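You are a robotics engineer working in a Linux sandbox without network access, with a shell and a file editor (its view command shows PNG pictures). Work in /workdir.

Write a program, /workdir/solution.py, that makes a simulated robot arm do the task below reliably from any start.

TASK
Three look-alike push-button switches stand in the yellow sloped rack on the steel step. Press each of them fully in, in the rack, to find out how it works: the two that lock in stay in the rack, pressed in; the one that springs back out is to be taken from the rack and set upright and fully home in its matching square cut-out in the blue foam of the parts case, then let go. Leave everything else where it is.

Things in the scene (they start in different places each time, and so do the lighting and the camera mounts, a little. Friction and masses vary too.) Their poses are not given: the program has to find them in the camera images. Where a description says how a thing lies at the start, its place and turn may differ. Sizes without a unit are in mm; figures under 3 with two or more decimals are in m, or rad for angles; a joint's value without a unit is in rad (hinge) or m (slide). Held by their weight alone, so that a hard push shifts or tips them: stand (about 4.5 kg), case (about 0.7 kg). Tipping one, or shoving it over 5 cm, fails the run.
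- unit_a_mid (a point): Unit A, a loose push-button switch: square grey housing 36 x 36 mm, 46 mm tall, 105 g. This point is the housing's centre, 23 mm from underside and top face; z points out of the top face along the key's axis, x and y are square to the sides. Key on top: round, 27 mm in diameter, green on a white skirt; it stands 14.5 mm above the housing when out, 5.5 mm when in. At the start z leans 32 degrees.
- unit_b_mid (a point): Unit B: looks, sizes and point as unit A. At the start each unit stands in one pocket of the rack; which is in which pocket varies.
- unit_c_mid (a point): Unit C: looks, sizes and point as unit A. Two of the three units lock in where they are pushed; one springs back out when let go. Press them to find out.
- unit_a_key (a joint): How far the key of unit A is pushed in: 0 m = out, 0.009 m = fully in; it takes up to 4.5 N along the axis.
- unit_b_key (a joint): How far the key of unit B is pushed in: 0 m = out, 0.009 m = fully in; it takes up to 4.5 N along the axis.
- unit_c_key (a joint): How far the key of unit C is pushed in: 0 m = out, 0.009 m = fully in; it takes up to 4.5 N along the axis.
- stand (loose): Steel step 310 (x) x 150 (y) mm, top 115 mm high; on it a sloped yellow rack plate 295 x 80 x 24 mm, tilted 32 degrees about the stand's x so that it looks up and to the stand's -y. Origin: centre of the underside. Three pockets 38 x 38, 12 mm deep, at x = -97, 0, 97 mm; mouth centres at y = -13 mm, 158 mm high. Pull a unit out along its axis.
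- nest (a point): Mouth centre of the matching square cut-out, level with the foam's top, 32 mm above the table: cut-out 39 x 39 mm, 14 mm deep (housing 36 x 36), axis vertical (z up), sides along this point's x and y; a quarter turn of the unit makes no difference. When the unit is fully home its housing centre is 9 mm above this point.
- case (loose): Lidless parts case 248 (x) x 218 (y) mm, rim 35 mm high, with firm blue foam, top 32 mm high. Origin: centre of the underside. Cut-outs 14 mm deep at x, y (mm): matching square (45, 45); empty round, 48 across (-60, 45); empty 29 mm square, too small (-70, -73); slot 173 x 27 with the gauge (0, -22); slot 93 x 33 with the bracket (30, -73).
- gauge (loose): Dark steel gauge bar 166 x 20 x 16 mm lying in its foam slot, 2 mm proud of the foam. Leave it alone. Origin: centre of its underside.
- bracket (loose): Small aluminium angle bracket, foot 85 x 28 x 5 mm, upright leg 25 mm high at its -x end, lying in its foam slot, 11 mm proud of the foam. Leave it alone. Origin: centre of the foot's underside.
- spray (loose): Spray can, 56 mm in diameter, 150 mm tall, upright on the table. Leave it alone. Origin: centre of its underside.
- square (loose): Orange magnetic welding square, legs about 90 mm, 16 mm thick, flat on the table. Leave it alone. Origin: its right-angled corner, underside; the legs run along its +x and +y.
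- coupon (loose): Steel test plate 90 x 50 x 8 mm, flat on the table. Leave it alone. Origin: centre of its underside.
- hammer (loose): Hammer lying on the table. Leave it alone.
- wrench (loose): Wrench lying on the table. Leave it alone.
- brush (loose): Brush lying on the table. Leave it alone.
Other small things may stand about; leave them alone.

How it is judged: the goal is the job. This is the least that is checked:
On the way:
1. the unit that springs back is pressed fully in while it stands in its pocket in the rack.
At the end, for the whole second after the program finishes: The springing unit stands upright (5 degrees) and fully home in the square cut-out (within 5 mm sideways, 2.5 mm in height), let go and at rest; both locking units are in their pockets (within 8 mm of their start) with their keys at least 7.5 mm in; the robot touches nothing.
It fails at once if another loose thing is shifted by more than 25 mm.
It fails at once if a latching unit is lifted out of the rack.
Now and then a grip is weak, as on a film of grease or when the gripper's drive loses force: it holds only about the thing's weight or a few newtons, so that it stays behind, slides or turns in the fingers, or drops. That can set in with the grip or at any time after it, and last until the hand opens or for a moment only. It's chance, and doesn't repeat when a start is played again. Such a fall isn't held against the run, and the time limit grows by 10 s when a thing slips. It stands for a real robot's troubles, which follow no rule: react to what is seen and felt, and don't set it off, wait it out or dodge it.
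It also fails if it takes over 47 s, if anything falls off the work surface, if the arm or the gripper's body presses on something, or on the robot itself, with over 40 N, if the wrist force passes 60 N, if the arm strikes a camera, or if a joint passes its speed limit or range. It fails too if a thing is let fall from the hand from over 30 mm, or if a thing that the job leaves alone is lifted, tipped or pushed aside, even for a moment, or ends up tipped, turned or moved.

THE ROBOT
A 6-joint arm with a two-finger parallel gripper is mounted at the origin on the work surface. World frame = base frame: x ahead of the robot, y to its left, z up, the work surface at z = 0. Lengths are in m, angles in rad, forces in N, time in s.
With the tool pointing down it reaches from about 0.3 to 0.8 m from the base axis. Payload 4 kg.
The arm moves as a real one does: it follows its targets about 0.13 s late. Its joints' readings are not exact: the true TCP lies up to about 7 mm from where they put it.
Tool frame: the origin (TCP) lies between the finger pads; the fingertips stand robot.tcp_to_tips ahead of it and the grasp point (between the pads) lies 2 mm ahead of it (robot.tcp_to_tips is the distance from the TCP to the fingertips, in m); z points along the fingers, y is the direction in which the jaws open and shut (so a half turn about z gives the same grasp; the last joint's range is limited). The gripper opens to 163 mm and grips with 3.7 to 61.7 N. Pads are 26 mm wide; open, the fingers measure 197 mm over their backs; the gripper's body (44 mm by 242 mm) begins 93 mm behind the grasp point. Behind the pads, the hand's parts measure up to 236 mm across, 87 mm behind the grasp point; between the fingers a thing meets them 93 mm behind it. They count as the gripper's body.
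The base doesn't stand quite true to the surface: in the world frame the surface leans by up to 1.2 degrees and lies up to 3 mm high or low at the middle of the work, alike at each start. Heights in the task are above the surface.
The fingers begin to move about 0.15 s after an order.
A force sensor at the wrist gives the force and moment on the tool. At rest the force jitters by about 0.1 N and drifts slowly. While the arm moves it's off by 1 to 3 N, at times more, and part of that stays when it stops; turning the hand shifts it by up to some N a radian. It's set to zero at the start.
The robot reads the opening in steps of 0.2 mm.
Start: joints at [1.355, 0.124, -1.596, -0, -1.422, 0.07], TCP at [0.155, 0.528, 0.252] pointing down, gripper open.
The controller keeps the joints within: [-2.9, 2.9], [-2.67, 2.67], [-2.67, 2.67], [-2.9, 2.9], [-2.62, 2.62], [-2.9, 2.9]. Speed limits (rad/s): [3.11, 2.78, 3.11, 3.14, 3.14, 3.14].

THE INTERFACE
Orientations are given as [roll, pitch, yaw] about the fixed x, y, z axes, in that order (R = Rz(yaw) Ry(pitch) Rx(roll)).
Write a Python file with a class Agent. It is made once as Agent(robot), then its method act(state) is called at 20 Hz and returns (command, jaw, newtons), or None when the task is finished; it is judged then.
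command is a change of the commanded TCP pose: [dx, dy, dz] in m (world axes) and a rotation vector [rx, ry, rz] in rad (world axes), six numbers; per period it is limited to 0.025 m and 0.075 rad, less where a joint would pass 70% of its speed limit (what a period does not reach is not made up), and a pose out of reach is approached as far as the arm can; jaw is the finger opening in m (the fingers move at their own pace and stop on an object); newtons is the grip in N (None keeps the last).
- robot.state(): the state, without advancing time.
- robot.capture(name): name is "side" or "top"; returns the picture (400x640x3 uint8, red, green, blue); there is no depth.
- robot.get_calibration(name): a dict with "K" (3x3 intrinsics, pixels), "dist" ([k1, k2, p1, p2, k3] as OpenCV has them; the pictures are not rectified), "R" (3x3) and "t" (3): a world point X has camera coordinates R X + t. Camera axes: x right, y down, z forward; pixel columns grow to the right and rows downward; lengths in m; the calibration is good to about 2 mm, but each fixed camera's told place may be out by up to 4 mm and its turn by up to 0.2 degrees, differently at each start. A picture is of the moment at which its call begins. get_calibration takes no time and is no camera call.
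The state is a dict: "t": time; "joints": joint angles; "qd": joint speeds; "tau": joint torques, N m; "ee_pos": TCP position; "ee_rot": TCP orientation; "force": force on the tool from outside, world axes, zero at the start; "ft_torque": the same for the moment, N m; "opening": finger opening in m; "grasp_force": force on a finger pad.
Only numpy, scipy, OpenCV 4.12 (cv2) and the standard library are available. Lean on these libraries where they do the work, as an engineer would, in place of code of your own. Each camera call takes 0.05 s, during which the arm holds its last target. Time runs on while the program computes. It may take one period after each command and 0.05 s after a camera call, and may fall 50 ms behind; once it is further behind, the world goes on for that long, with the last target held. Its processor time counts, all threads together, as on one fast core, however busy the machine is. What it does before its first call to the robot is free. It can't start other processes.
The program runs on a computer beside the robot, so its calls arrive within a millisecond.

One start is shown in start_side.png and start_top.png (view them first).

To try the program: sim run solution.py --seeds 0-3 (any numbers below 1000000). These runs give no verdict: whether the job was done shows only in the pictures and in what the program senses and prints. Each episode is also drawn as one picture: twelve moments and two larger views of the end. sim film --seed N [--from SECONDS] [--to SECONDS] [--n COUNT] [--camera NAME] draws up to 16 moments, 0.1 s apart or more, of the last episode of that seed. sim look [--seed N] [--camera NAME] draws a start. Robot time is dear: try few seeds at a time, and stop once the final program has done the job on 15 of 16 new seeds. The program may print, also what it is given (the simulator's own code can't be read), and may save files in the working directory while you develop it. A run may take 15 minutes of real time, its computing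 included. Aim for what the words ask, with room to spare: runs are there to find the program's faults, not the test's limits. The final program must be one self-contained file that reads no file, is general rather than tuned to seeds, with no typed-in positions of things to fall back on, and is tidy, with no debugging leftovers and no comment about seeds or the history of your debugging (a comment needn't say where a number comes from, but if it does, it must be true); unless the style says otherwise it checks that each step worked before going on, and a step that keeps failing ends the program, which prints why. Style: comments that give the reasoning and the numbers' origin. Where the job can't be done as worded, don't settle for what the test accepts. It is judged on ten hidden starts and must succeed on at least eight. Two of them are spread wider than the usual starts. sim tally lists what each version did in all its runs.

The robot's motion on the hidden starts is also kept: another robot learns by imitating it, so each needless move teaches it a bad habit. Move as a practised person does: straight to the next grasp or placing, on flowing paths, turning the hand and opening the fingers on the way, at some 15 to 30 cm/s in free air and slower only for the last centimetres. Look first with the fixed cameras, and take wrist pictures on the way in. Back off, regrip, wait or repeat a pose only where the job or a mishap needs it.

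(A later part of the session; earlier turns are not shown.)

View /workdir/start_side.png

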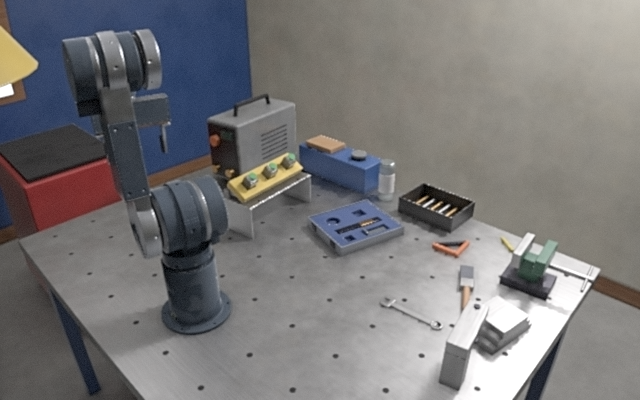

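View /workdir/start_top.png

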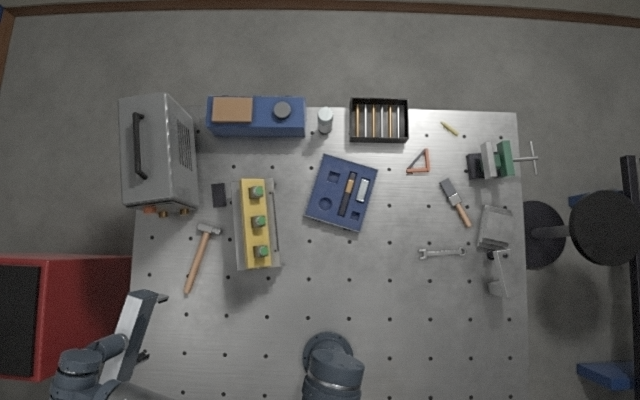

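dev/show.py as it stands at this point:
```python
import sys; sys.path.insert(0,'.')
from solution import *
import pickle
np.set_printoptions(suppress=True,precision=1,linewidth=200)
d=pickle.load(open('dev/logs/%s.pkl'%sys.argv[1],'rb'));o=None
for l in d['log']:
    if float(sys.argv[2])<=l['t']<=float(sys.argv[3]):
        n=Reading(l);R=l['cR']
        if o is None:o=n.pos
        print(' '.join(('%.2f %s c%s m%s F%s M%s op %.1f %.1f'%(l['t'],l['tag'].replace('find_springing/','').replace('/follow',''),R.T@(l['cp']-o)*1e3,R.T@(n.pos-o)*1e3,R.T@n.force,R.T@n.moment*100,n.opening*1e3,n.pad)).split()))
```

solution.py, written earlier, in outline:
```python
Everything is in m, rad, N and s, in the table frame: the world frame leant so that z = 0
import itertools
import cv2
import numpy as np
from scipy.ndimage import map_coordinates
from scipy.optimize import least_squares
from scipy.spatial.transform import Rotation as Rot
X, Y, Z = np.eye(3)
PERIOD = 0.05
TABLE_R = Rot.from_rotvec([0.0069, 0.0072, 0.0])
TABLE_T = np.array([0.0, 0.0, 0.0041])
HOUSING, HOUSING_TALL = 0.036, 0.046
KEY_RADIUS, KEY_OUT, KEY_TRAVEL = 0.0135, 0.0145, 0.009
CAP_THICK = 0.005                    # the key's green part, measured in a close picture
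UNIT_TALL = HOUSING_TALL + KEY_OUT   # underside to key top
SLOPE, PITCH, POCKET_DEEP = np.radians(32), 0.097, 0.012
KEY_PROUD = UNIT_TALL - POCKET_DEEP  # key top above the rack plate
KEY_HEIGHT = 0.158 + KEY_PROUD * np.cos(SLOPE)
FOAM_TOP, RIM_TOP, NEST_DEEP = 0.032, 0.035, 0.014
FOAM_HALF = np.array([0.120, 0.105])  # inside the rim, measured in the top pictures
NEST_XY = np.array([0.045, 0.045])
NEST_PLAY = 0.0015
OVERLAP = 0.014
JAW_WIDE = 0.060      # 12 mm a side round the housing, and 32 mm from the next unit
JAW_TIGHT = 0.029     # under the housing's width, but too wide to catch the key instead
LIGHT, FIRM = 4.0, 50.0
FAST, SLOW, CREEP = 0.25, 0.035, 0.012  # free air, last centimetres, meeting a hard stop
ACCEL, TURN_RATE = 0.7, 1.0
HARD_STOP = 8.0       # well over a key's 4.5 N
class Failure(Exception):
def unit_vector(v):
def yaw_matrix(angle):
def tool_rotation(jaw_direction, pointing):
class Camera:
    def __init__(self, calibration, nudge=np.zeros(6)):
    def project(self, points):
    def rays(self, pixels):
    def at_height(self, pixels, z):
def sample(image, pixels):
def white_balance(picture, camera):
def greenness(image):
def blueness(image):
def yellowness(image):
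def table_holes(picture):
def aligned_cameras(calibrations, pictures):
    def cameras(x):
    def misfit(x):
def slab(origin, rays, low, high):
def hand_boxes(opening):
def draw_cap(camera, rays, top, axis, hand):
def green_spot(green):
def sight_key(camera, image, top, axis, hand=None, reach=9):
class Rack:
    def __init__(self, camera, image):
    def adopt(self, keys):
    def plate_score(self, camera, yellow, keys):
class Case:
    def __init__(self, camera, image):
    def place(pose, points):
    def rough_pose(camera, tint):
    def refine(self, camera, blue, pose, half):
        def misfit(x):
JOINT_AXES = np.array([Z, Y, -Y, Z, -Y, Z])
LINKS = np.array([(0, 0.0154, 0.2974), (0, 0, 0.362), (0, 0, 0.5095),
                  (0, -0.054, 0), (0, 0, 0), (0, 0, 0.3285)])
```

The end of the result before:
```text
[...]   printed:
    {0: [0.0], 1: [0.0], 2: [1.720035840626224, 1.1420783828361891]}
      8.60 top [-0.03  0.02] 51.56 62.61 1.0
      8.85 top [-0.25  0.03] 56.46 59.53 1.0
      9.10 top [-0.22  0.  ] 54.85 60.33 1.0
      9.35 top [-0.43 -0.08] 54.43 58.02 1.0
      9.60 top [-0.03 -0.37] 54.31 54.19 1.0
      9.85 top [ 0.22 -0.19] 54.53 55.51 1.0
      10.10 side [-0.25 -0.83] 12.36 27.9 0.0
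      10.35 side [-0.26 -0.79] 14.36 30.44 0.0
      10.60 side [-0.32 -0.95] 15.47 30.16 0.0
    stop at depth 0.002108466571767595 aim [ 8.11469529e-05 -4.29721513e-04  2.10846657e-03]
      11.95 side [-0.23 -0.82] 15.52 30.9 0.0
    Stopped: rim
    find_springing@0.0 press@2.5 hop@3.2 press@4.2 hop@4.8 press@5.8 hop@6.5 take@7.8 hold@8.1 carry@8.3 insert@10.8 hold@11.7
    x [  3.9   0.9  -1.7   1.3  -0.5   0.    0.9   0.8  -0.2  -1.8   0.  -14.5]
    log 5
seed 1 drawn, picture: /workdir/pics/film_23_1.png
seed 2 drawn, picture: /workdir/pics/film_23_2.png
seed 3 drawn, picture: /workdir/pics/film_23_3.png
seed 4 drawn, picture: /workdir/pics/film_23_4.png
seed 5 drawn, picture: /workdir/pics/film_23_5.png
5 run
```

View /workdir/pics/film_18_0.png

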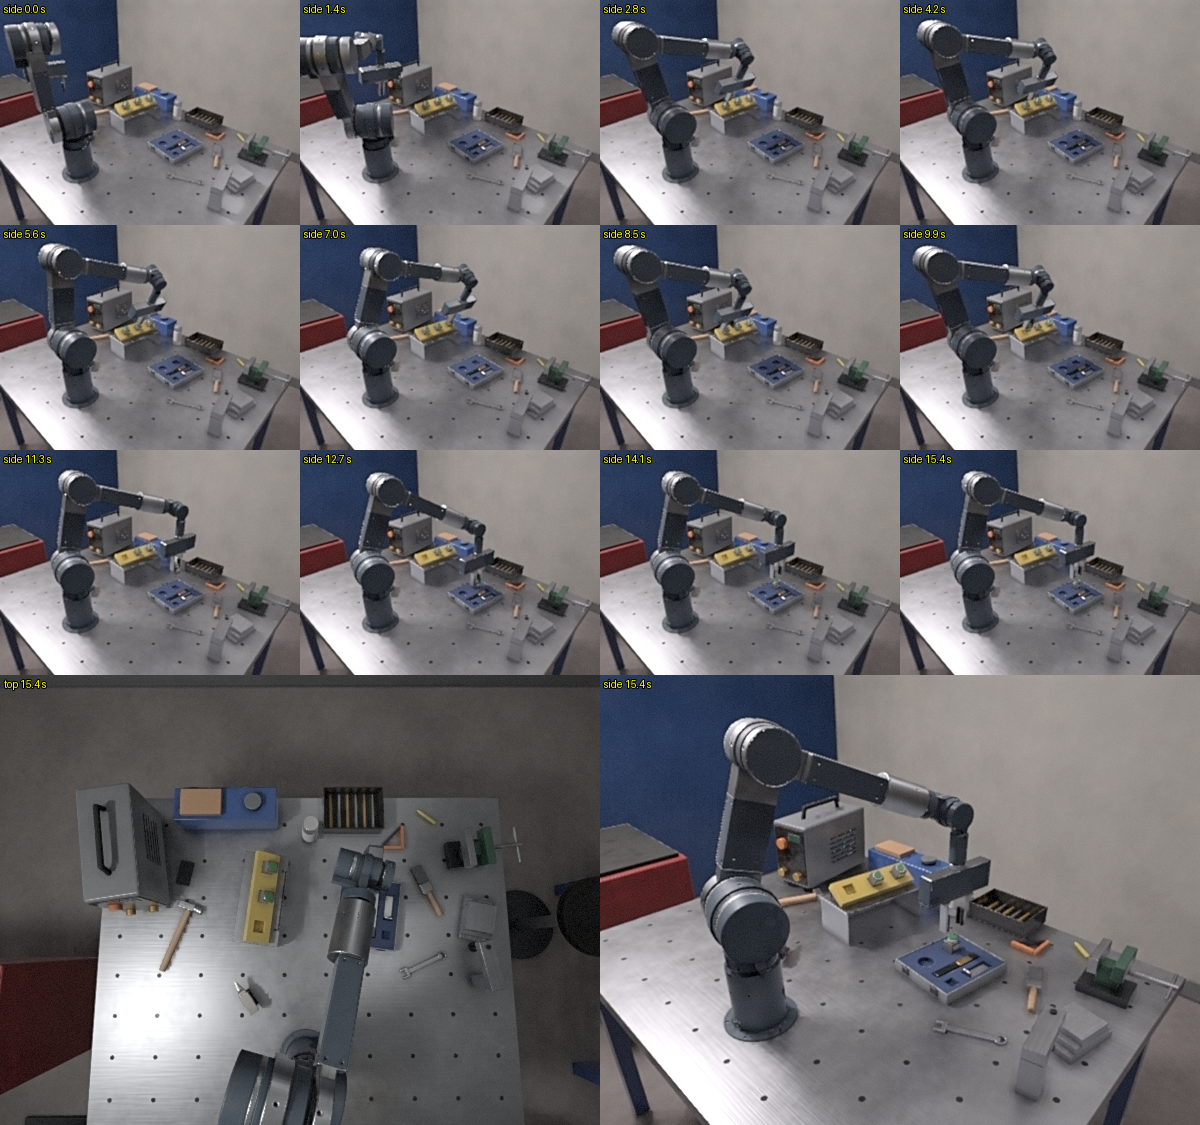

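```bash
cd /workdir; cat > dev/ov.py <<'E'
import sys; sys.path.insert(0,'.')
from solution import *
import pickle
rows=[]
for k in sys.argv[1:]:
    d=pickle.load(open('dev/logs/%s.pkl'%k,'rb'));o=[];T=np.array([l['t'] for l in d['log']])
    for tag,n,st,im in d['pics'][4:][-10:]:
        c=Camera.__new__(Camera);vars(c).update(d['cams'][n]);e=HandEye();e.x=d['log'][np.searchsorted(T,st['t']+1e-3)-1]['x'];now=Reading(st)
        top=e.locate(now,np.zeros(3),True)[0];p=e.locate(now,np.zeros(3))[0];R=now.rot.as_matrix()
        u,v=np.round(c.project(top)[0]).astype(int)-[16,12];S=6
        t=cv2.resize((im[v:v+36,u:u+32,::-1]*1.4).clip(0,255).astype(np.uint8),None,fx=S,fy=S,interpolation=cv2.INTER_CUBIC)
        def ln(P,col): cv2.polylines(t,[((c.project(P)-[u,v]+.5)*S).astype(np.int32)],True,col,1)
        a=np.linspace(0,6.28,20);ln(top+np.c_[np.cos(a),np.sin(a),0*a]@R.T*KEY_RADIUS,(0,0,255))
        for s in(1,-1): ln(p+np.array([[-.013,s*.018,.014],[.013,s*.018,.014],[.013,s*.018,-.042],[-.013,s*.018,-.042]])@R.T,(0,255,255))
        ln(top+np.array([[-.018,-.018,.0605],[.018,-.018,.0605],[.018,.018,.0605],[-.018,.018,.0605]])@R.T,(255,255,0))
        o.append(t)
    while len(o)<10:o.append(o[0]*0)
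    rows.append(np.hstack(o))
cv2.imwrite('dev/a.png',np.vstack(rows))
E
python3 dev/ov.py 0 1 4 3 2 5; python3 dev/show.py 4 11.6 12.4;python3 dev/show.py 3 12.4 12.9;python3 dev/show.py 2 11.5 12;python3 dev/show.py 5 11.5 12
```

View /workdir/dev/a.png

```text
11.60 insert c[-0.5 -0.4 3.1] m[0. 0. 0.] F[ 0.2 -0. 1.1] M[ 0.7 -0.3 -1.3] op 35.7 50.0
11.65 insert c[-0.6 -0.4 3.7] m[ 0. -0.1 0.7] F[0.1 0.1 1. ] M[ 0.8 -0.3 0.8] op 35.7 50.0
11.70 insert c[-0.6 -0.3 4.3] m[ 0. -0.1 1.3] F[0.4 0.2 0.9] M[ 0.7 -0.1 -0.7] op 35.7 50.0
11.75 insert c[-0.7 -0.3 4.9] m[-0. -0. 1.7] F[0.3 0.4 0.6] M[-0.3 -1.9 -0.8] op 35.7 50.0
11.80 insert c[-0.8 -0.3 5.5] m[-0. 0. 2.3] F[ 0.3 -0.1 0.5] M[-0.1 0.9 0.1] op 35.7 50.0
11.85 insert c[-0.8 -0.3 6.1] m[-0.1 0.1 2.9] F[-0.3 0.4 0.4] M[ 0.9 -1.1 -0.5] op 35.7 50.0
11.90 insert c[-0.8 -0.3 6.7] m[-0.1 0.1 3.5] F[0.1 0.1 0.4] M[-0.6 -1.1 -0.5] op 35.7 50.0
11.95 insert c[-0.8 -0.3 8.4] m[-0.1 0.1 4.2] F[ 0.1 0.3 -0. ] M[-0.7 -1.7 -0.2] op 35.7 50.0
12.00 insert c[-0.8 -0.3 10.2] m[-0.1 0. 4.9] F[0.1 0.1 0.3] M[ 2.2 0.9 -0.8] op 35.7 50.0
12.05 insert c[-0.8 -0.3 11.9] m[-0.1 0.1 5.8] F[0.1 0.3 0.5] M[ 0.7 -1.3 0.8] op 35.7 50.0
12.10 insert/hold c[-0.8 -0.3 11.9] m[-0.2 0.3 6.5] F[ 4.4 -2.9 -21.2] M[73.1 67.3 2.8] op 35.7 50.0
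12.15 insert/hold c[-0.8 -0.3 11.9] m[-0.2 0.3 6.8] F[ 10. -5.1 -41.1] M[109.7 169.4 1.5] op 35.7 50.0
12.20 insert/hold c[-0.8 -0.3 11.9] m[-0.1 0.3 6.9] F[ 9.5 -7.8 -43.2] M[165.5 160.8 6.3] op 35.7 50.0
12.25 insert/hold c[-0.8 -0.3 11.9] m[-0.4 0.6 6.9] F[ 6.9 -6.7 -39.5] M[154. 105. 12.7] op 35.7 50.0
12.30 insert/hold c[-0.8 -0.3 11.9] m[-0.6 0.8 6.9] F[ 6.2 -7.2 -38. ] M[159.1 89.1 16.8] op 35.7 50.0
12.35 insert/hold c[-0.8 -0.3 11.9] m[-0.7 1. 6.9] F[ 6.1 -7.2 -38.2] M[160. 84.4 7.6] op 35.7 50.0
12.40 insert/hold c[-0.8 -0.3 11.9] m[-0.7 1. 6.9] F[ 6. -6.9 -38.4] M[149.5 81.7 7.8] op 35.7 50.0
12.40 insert c[0.4 0. 3.4] m[0. 0. 0.] F[ 0.1 -0.1 0.8] M[ 1.1 -0.9 0.3] op 35.8 49.8
12.45 insert c[0.4 0.1 4. ] m[ 0. -0. 0.7] F[-0.1 -0.1 1.3] M[ 2. -2.1 -0.2] op 35.8 49.8
12.50 insert c[0.4 0.1 4.6] m[ 0. -0.1 1.4] F[-0.1 -0. 1. ] M[ 1.1 1.4 -0.7] op 35.8 49.8
12.55 insert c[0.4 0.1 5.2] m[ 0. -0.1 2.1] F[-0.1 -0.3 0.9] M[0.7 0.2 0.6] op 35.8 49.8
12.60 insert/hold c[0.4 0.1 5.2] m[-0. -0. 2.6] F[ 1.8 -1.1 -6.7] M[10.6 22.8 -0.9] op 35.8 49.8
12.65 insert/hold c[0.4 0.1 5.2] m[0.1 0. 2.9] F[ 2.9 -2.4 -12.6] M[42.6 36.4 4.4] op 35.8 49.9
12.70 insert/hold c[0.4 0.1 5.2] m[0.1 0.1 3. ] F[ 3.8 -3.1 -14.8] M[56.8 48.1 4. ] op 35.8 49.9
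12.75 insert/hold c[0.4 0.1 5.2] m[0.1 0.1 3. ] F[ 2.8 -3.1 -14.2] M[57.1 35.3 4.9] op 35.8 49.9
12.80 insert/hold c[0.4 0.1 5.2] m[0.1 0.2 3. ] F[ 3.4 -3.6 -14.7] M[67.4 43. 4.8] op 35.8 49.9
12.85 insert/hold c[0.4 0.1 5.2] m[0.1 0.2 3. ] F[ 3.3 -3.7 -14.8] M[70.2 43.2 6.2] op 35.8 49.9
12.90 insert/hold c[0.4 0.1 5.2] m[0.1 0.2 3. ] F[ 3.5 -3.7 -14.8] M[70.3 42. 7.3] op 35.8 49.9
11.50 insert c[-1.1 -0.2 3.4] m[0. 0. 0.] F[0.2 0.6 1.2] M[ 1.1 -2.1 0.3] op 35.7 50.0
11.55 insert c[-1.1 -0.2 4. ] m[-0. -0.1 0.7] F[ 0.3 -0. 1. ] M[-0.7 -1.3 0.2] op 35.7 50.0
11.60 insert c[-1.1 -0.2 4.6] m[-0.1 -0.1 1.4] F[ 0.3 -0.7 -2.5] M[ 3. 4. -0.7] op 35.7 50.0
11.65 insert/hold c[-1.1 -0.2 4.6] m[-0.1 -0. 1.7] F[ 1.3 -3. -15.8] M[49.4 26.8 -2.1] op 35.7 50.1
11.70 insert/hold c[-1.1 -0.2 4.6] m[-0.1 0. 1.8] F[ 1.6 -5.1 -20.8] M[84.4 31.3 -0.4] op 35.7 50.1
11.75 insert/hold c[-1.1 -0.2 4.6] m[-0.1 0. 1.8] F[ 1.4 -5.9 -22.3] M[104.2 29.7 -1.5] op 35.7 50.1
11.80 insert/hold c[-1.1 -0.2 4.6] m[-0.1 0. 1.8] F[ 1.3 -6.3 -22.5] M[115.7 27.5 -1.5] op 35.7 50.1
11.85 insert/hold c[-1.1 -0.2 4.6] m[-0.1 0.1 1.8] F[ 1.2 -6.5 -22.8] M[121.2 26.7 -3.8] op 35.7 50.1
11.90 insert/hold c[-1.1 -0.2 4.6] m[-0.1 0.1 1.8] F[ 1.2 -6.6 -22.7] M[120.8 27.6 -1.2] op 35.7 50.1
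11.95 insert/hold c[-1.1 -0.2 4.6] m[-0.1 0.1 1.8] F[ 1.3 -6.7 -22.8] M[123.6 26.6 -1.3] op 35.7 50.1
11.50 insert c[-0.7 -0.4 3.2] m[0. 0. 0.] F[ 0. -0.5 1.4] M[ 2.5 -3.4 -0.5] op 35.7 50.0
11.55 insert c[-0.7 -0.4 3.8] m[-0. -0. 0.7] F[-0.5 -0.4 1.1] M[ 2.8 -2.8 -0.3] op 35.7 50.0
11.60 insert c[-0.8 -0.4 5.6] m[-0. -0. 1.4] F[ 0.3 -0.4 0.3] M[ 3.6 -0.9 -0.3] op 35.7 50.0
11.65 insert/hold c[-0.8 -0.4 5.6] m[-0. 0. 1.8] F[ 2. -1.3 -9.9] M[38. 29. 0.3] op 35.7 50.0
11.70 insert/hold c[-0.8 -0.4 5.6] m[-0. 0.1 2.1] F[-0.7 -0.1 -1.9] M[18.1 0.8 1.6] op 35.7 50.0
11.75 insert/hold c[-0.8 -0.4 5.6] m[-0.1 0.2 3. ] F[-0.9 -0.7 0.5] M[ 6.7 -2.7 2.1] op 35.7 50.0
11.80 insert/hold c[-0.8 -0.4 5.6] m[-0.1 0.1 4.1] F[-0.8 -0.6 0.9] M[ 0.8 -3.5 0. ] op 35.7 50.0
11.85 insert/hold c[-0.8 -0.4 5.6] m[ 0. -0.3 4.9] F[-0.6 -0.5 0.8] M[ 3.7 -0.9 0.7] op 35.7 50.0
11.90 insert/hold c[-0.8 -0.4 5.6] m[ 0.1 -0.5 5.3] F[-0.7 -0.5 1.3] M[ 3.4 -2. -0. ] op 35.7 50.0
11.95 insert/hold c[-0.8 -0.4 5.6] m[ 0.1 -0.5 5.3] F[-0.4 -0.5 1.3] M[ 2.2 -3. -1.1] op 35.7 50.0
```

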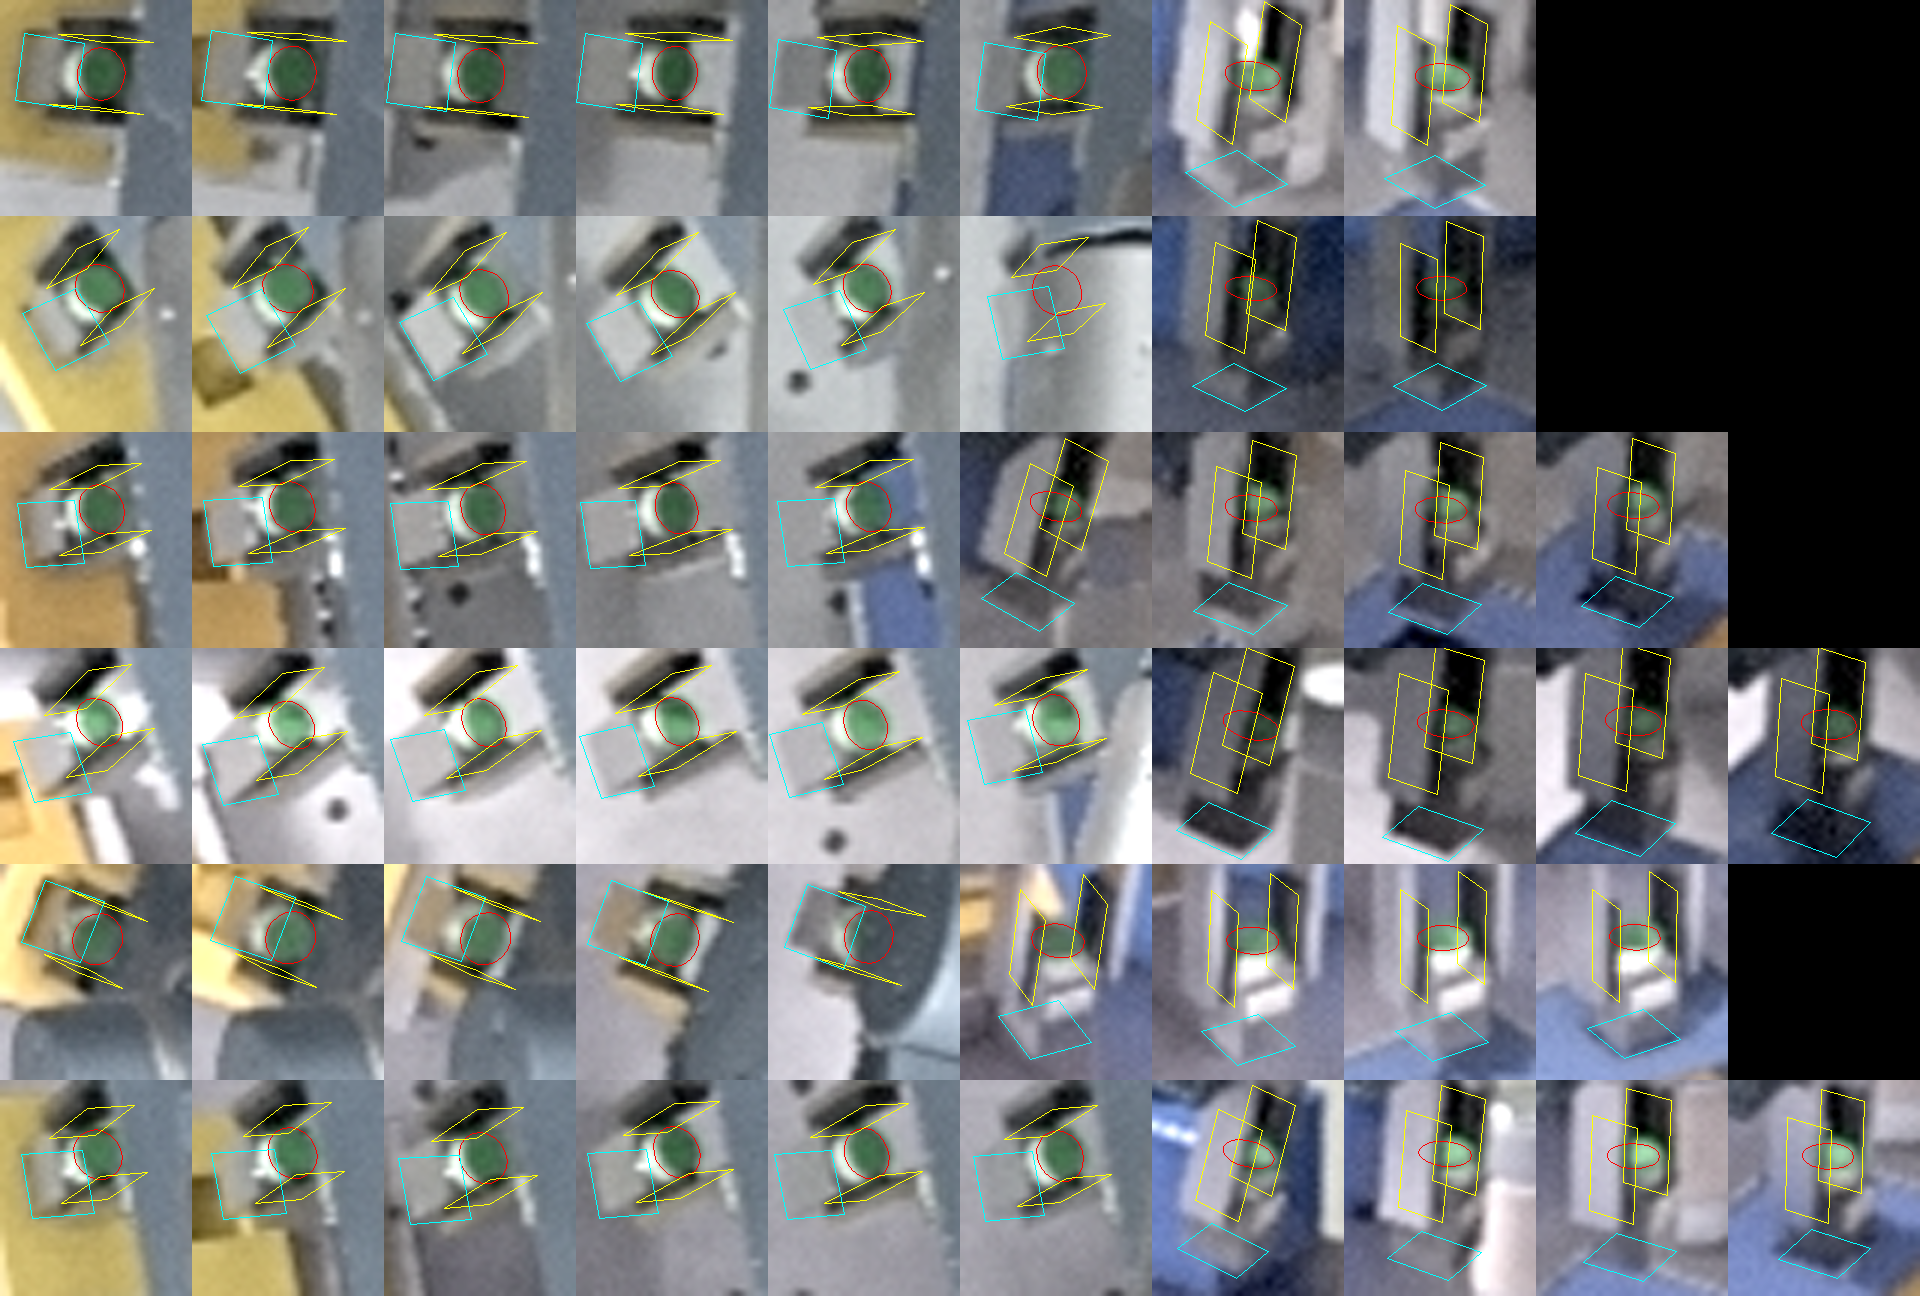

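```bash
cd /workdir; cat > dev/reg.py <<'E'
import sys; sys.path.insert(0,'.')
from solution import *
import pickle,os
np.set_printoptions(suppress=True,precision=2,linewidth=200)
def register(cal,P,G=None):
    C=aligned_cameras(cal,P);out={}
    for n in C:
        h=table_holes(P[n]);X=C[n].at_height(h,0)
        idx=np.round((X[:,:2]-[0,.075])/[.14,.15]);Y=np.c_[idx*[.14,.15]+[0,.075],0*idx[:,0]]
        if G is not None: Y[:,:2]=idx*G[:2]+G[2:4]+G[4]*np.c_[-Y[:,1],Y[:,0]]
        ok=(np.linalg.norm(X-Y,axis=1)<.015)&(abs(X[:,1])<.62)&(X[:,0]<.9)&(X[:,0]>-.2)
        if G is None:
            if n=='top': return least_squares(lambda G:(idx[ok]*G[:2]+G[2:4]+G[4]*np.c_[-Y[ok,1],Y[ok,0]]-X[ok,:2]).ravel()*1e3,[.14,.15,0,.075,0],loss='cauchy').x
        sg=np.array([.0023]*3+[.0015]*3)
        s=least_squares(lambda x:np.r_[(Camera(cal[n],x*sg).project(Y[ok])-h[ok]).ravel()/.1,x],np.zeros(6),loss='soft_l1')
        out[n]=Camera(cal[n],s.x*sg);out[n].res=np.median(abs(s.fun[:-6]))*.1;out[n].x=s.x*sg*1e3
    return out
if __name__=='__main__':
    D=[pickle.load(open(f'dev/s{i}.pkl','rb')) for i in range(12)]
    A=[({n:d[n+'_cal'] for n in('top','side')},{n:np.mean(d[n],0,dtype=np.float32) for n in('top','side')}) for d in D]
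    Gs=np.array([register(*a) for a in A]);print(Gs*1e3);G=Gs.mean(0);print(G*1e3);np.save('dev/G.npy',G);rows={'top':[],'side':[]}
    for d,a in zip(D,A):
        C=register(*a,G);print([(round(c.res,2),c.x) for c in C.values()])
        now=Reading(d['state']);R=now.rot.as_matrix()
        for n in C:
            y,z=np.meshgrid(np.arange(60,120,.25),np.arange(-100,40,.25));L=np.stack([0*y,y,z],-1)/1e3
            if n=='top':
                y,z=np.meshgrid(np.arange(-30,30,.25),np.arange(140,0,-.25));L=np.stack([-y,z,0*y-165],-1)/1e3
            uv=C[n].project(L.reshape(-1,3)@R.T+now.pos).reshape(y.shape+(2,)).astype(np.float32)
            t=cv2.remap(a[1][n],uv[...,0],uv[...,1],cv2.INTER_CUBIC)[...,::-1];t=(t*110/t.mean()).clip(0,255).astype(np.uint8);t[::40,::8]=(0,0,255);t[::8,::40]=(0,0,255);rows[n].append(t)
    cv2.imwrite('dev/a.png',np.vstack([np.hstack(rows[n][:8]) for n in rows]))
E
python3 dev/reg.py
```

View /workdir/dev/a.png

```text
[[140.1  150.09   2.    74.59  -1.18]
 [139.89 149.88  -0.51  75.67   0.22]
 [140.16 150.13   3.71  75.75   0.6 ]
 [140.2  150.15   1.84  76.43  -1.13]
 [139.75 149.79  -1.31  72.91  -0.62]
 [140.13 150.07  -0.71  75.43  -1.21]
 [140.05 150.01  -2.88  74.94   2.11]
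 [140.07 150.14  -1.38  76.69  -0.48]
 [140.15 150.13   0.61  72.85  -1.18]
 [139.96 149.99   0.09  75.9    0.64]
 [140.07 150.11  -2.63  73.9    2.21]
 [139.98 149.95   1.46  74.49  -1.62]]
[140.04 150.04   0.02  74.96  -0.14]
[(np.float64(0.04), array([-1.74,  0.37, -1.49,  1.75, -1.59, -1.81])), (np.float64(0.04), array([-1.42,  1.54,  1.17,  1.98,  3.63, -0.77]))]
[(np.float64(0.04), array([ 2.14, -1.56,  0.93,  4.32,  0.42,  0.83])), (np.float64(0.04), array([-1.71,  0.52,  2.94,  0.27,  1.7 , -1.43]))]
[(np.float64(0.04), array([-0.95,  1.14, -2.29,  1.36, -3.25,  0.15])), (np.float64(0.04), array([-2.69, -1.64,  1.29,  1.73, -2.85,  1.97]))]
[(np.float64(0.04), array([-0.06,  1.57, -2.56, -0.73, -0.35, -0.06])), (np.float64(0.06), array([-0.02, -2.98,  0.46, -3.44, -0.45, -0.96]))]
[(np.float64(0.04), array([ 1.56,  0.34,  1.4 ,  0.22,  0.79, -3.4 ])), (np.float64(0.06), array([0.18, 1.34, 2.51, 2.12, 1.01, 1.43]))]
[(np.float64(0.05), array([ 1.47,  0.98,  0.55,  1.52, -0.64, -2.83])), (np.float64(0.08), array([ 0.75,  1.48, -1.91,  1.41, -0.02,  0.1 ]))]
[(np.float64(0.04), array([ 3.84,  1.5 ,  0.24, -0.27, -2.02,  2.11])), (np.float64(0.05), array([ 0.88, -0.68, -0.78, -0.12, -0.15,  3.09]))]
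[(np.float64(0.04), array([ 1.74,  0.21, -1.54, -1.4 , -0.42,  2.76])), (np.float64(0.04), array([ 0.74, -2.5 ,  0.48,  0.01, -2.74, -1.03]))]
[(np.float64(0.03), array([-0.29,  2.95, -1.89,  1.49, -0.28, -1.95])), (np.float64(0.02), array([-0.34,  3.28,  0.33, -1.07,  1.6 , -0.49]))]
[(np.float64(0.03), array([-3.82, -0.66, -0.41,  0.88, -1.1 , -1.79])), (np.float64(0.05), array([-1.1 ,  0.56,  3.7 ,  3.85,  1.84,  3.4 ]))]
[(np.float64(0.04), array([ 2.49,  0.97, -1.64,  0.23,  1.58,  1.76])), (np.float64(0.03), array([-2.55,  2.73, -1.82,  2.16,  0.61,  1.96]))]
[(np.float64(0.04), array([-0.76,  4.34,  0.04,  3.12,  0.25, -2.76])), (np.float64(0.06), array([-0.52, -1.94, -0.01,  3.14,  1.99, -0.09]))]
```

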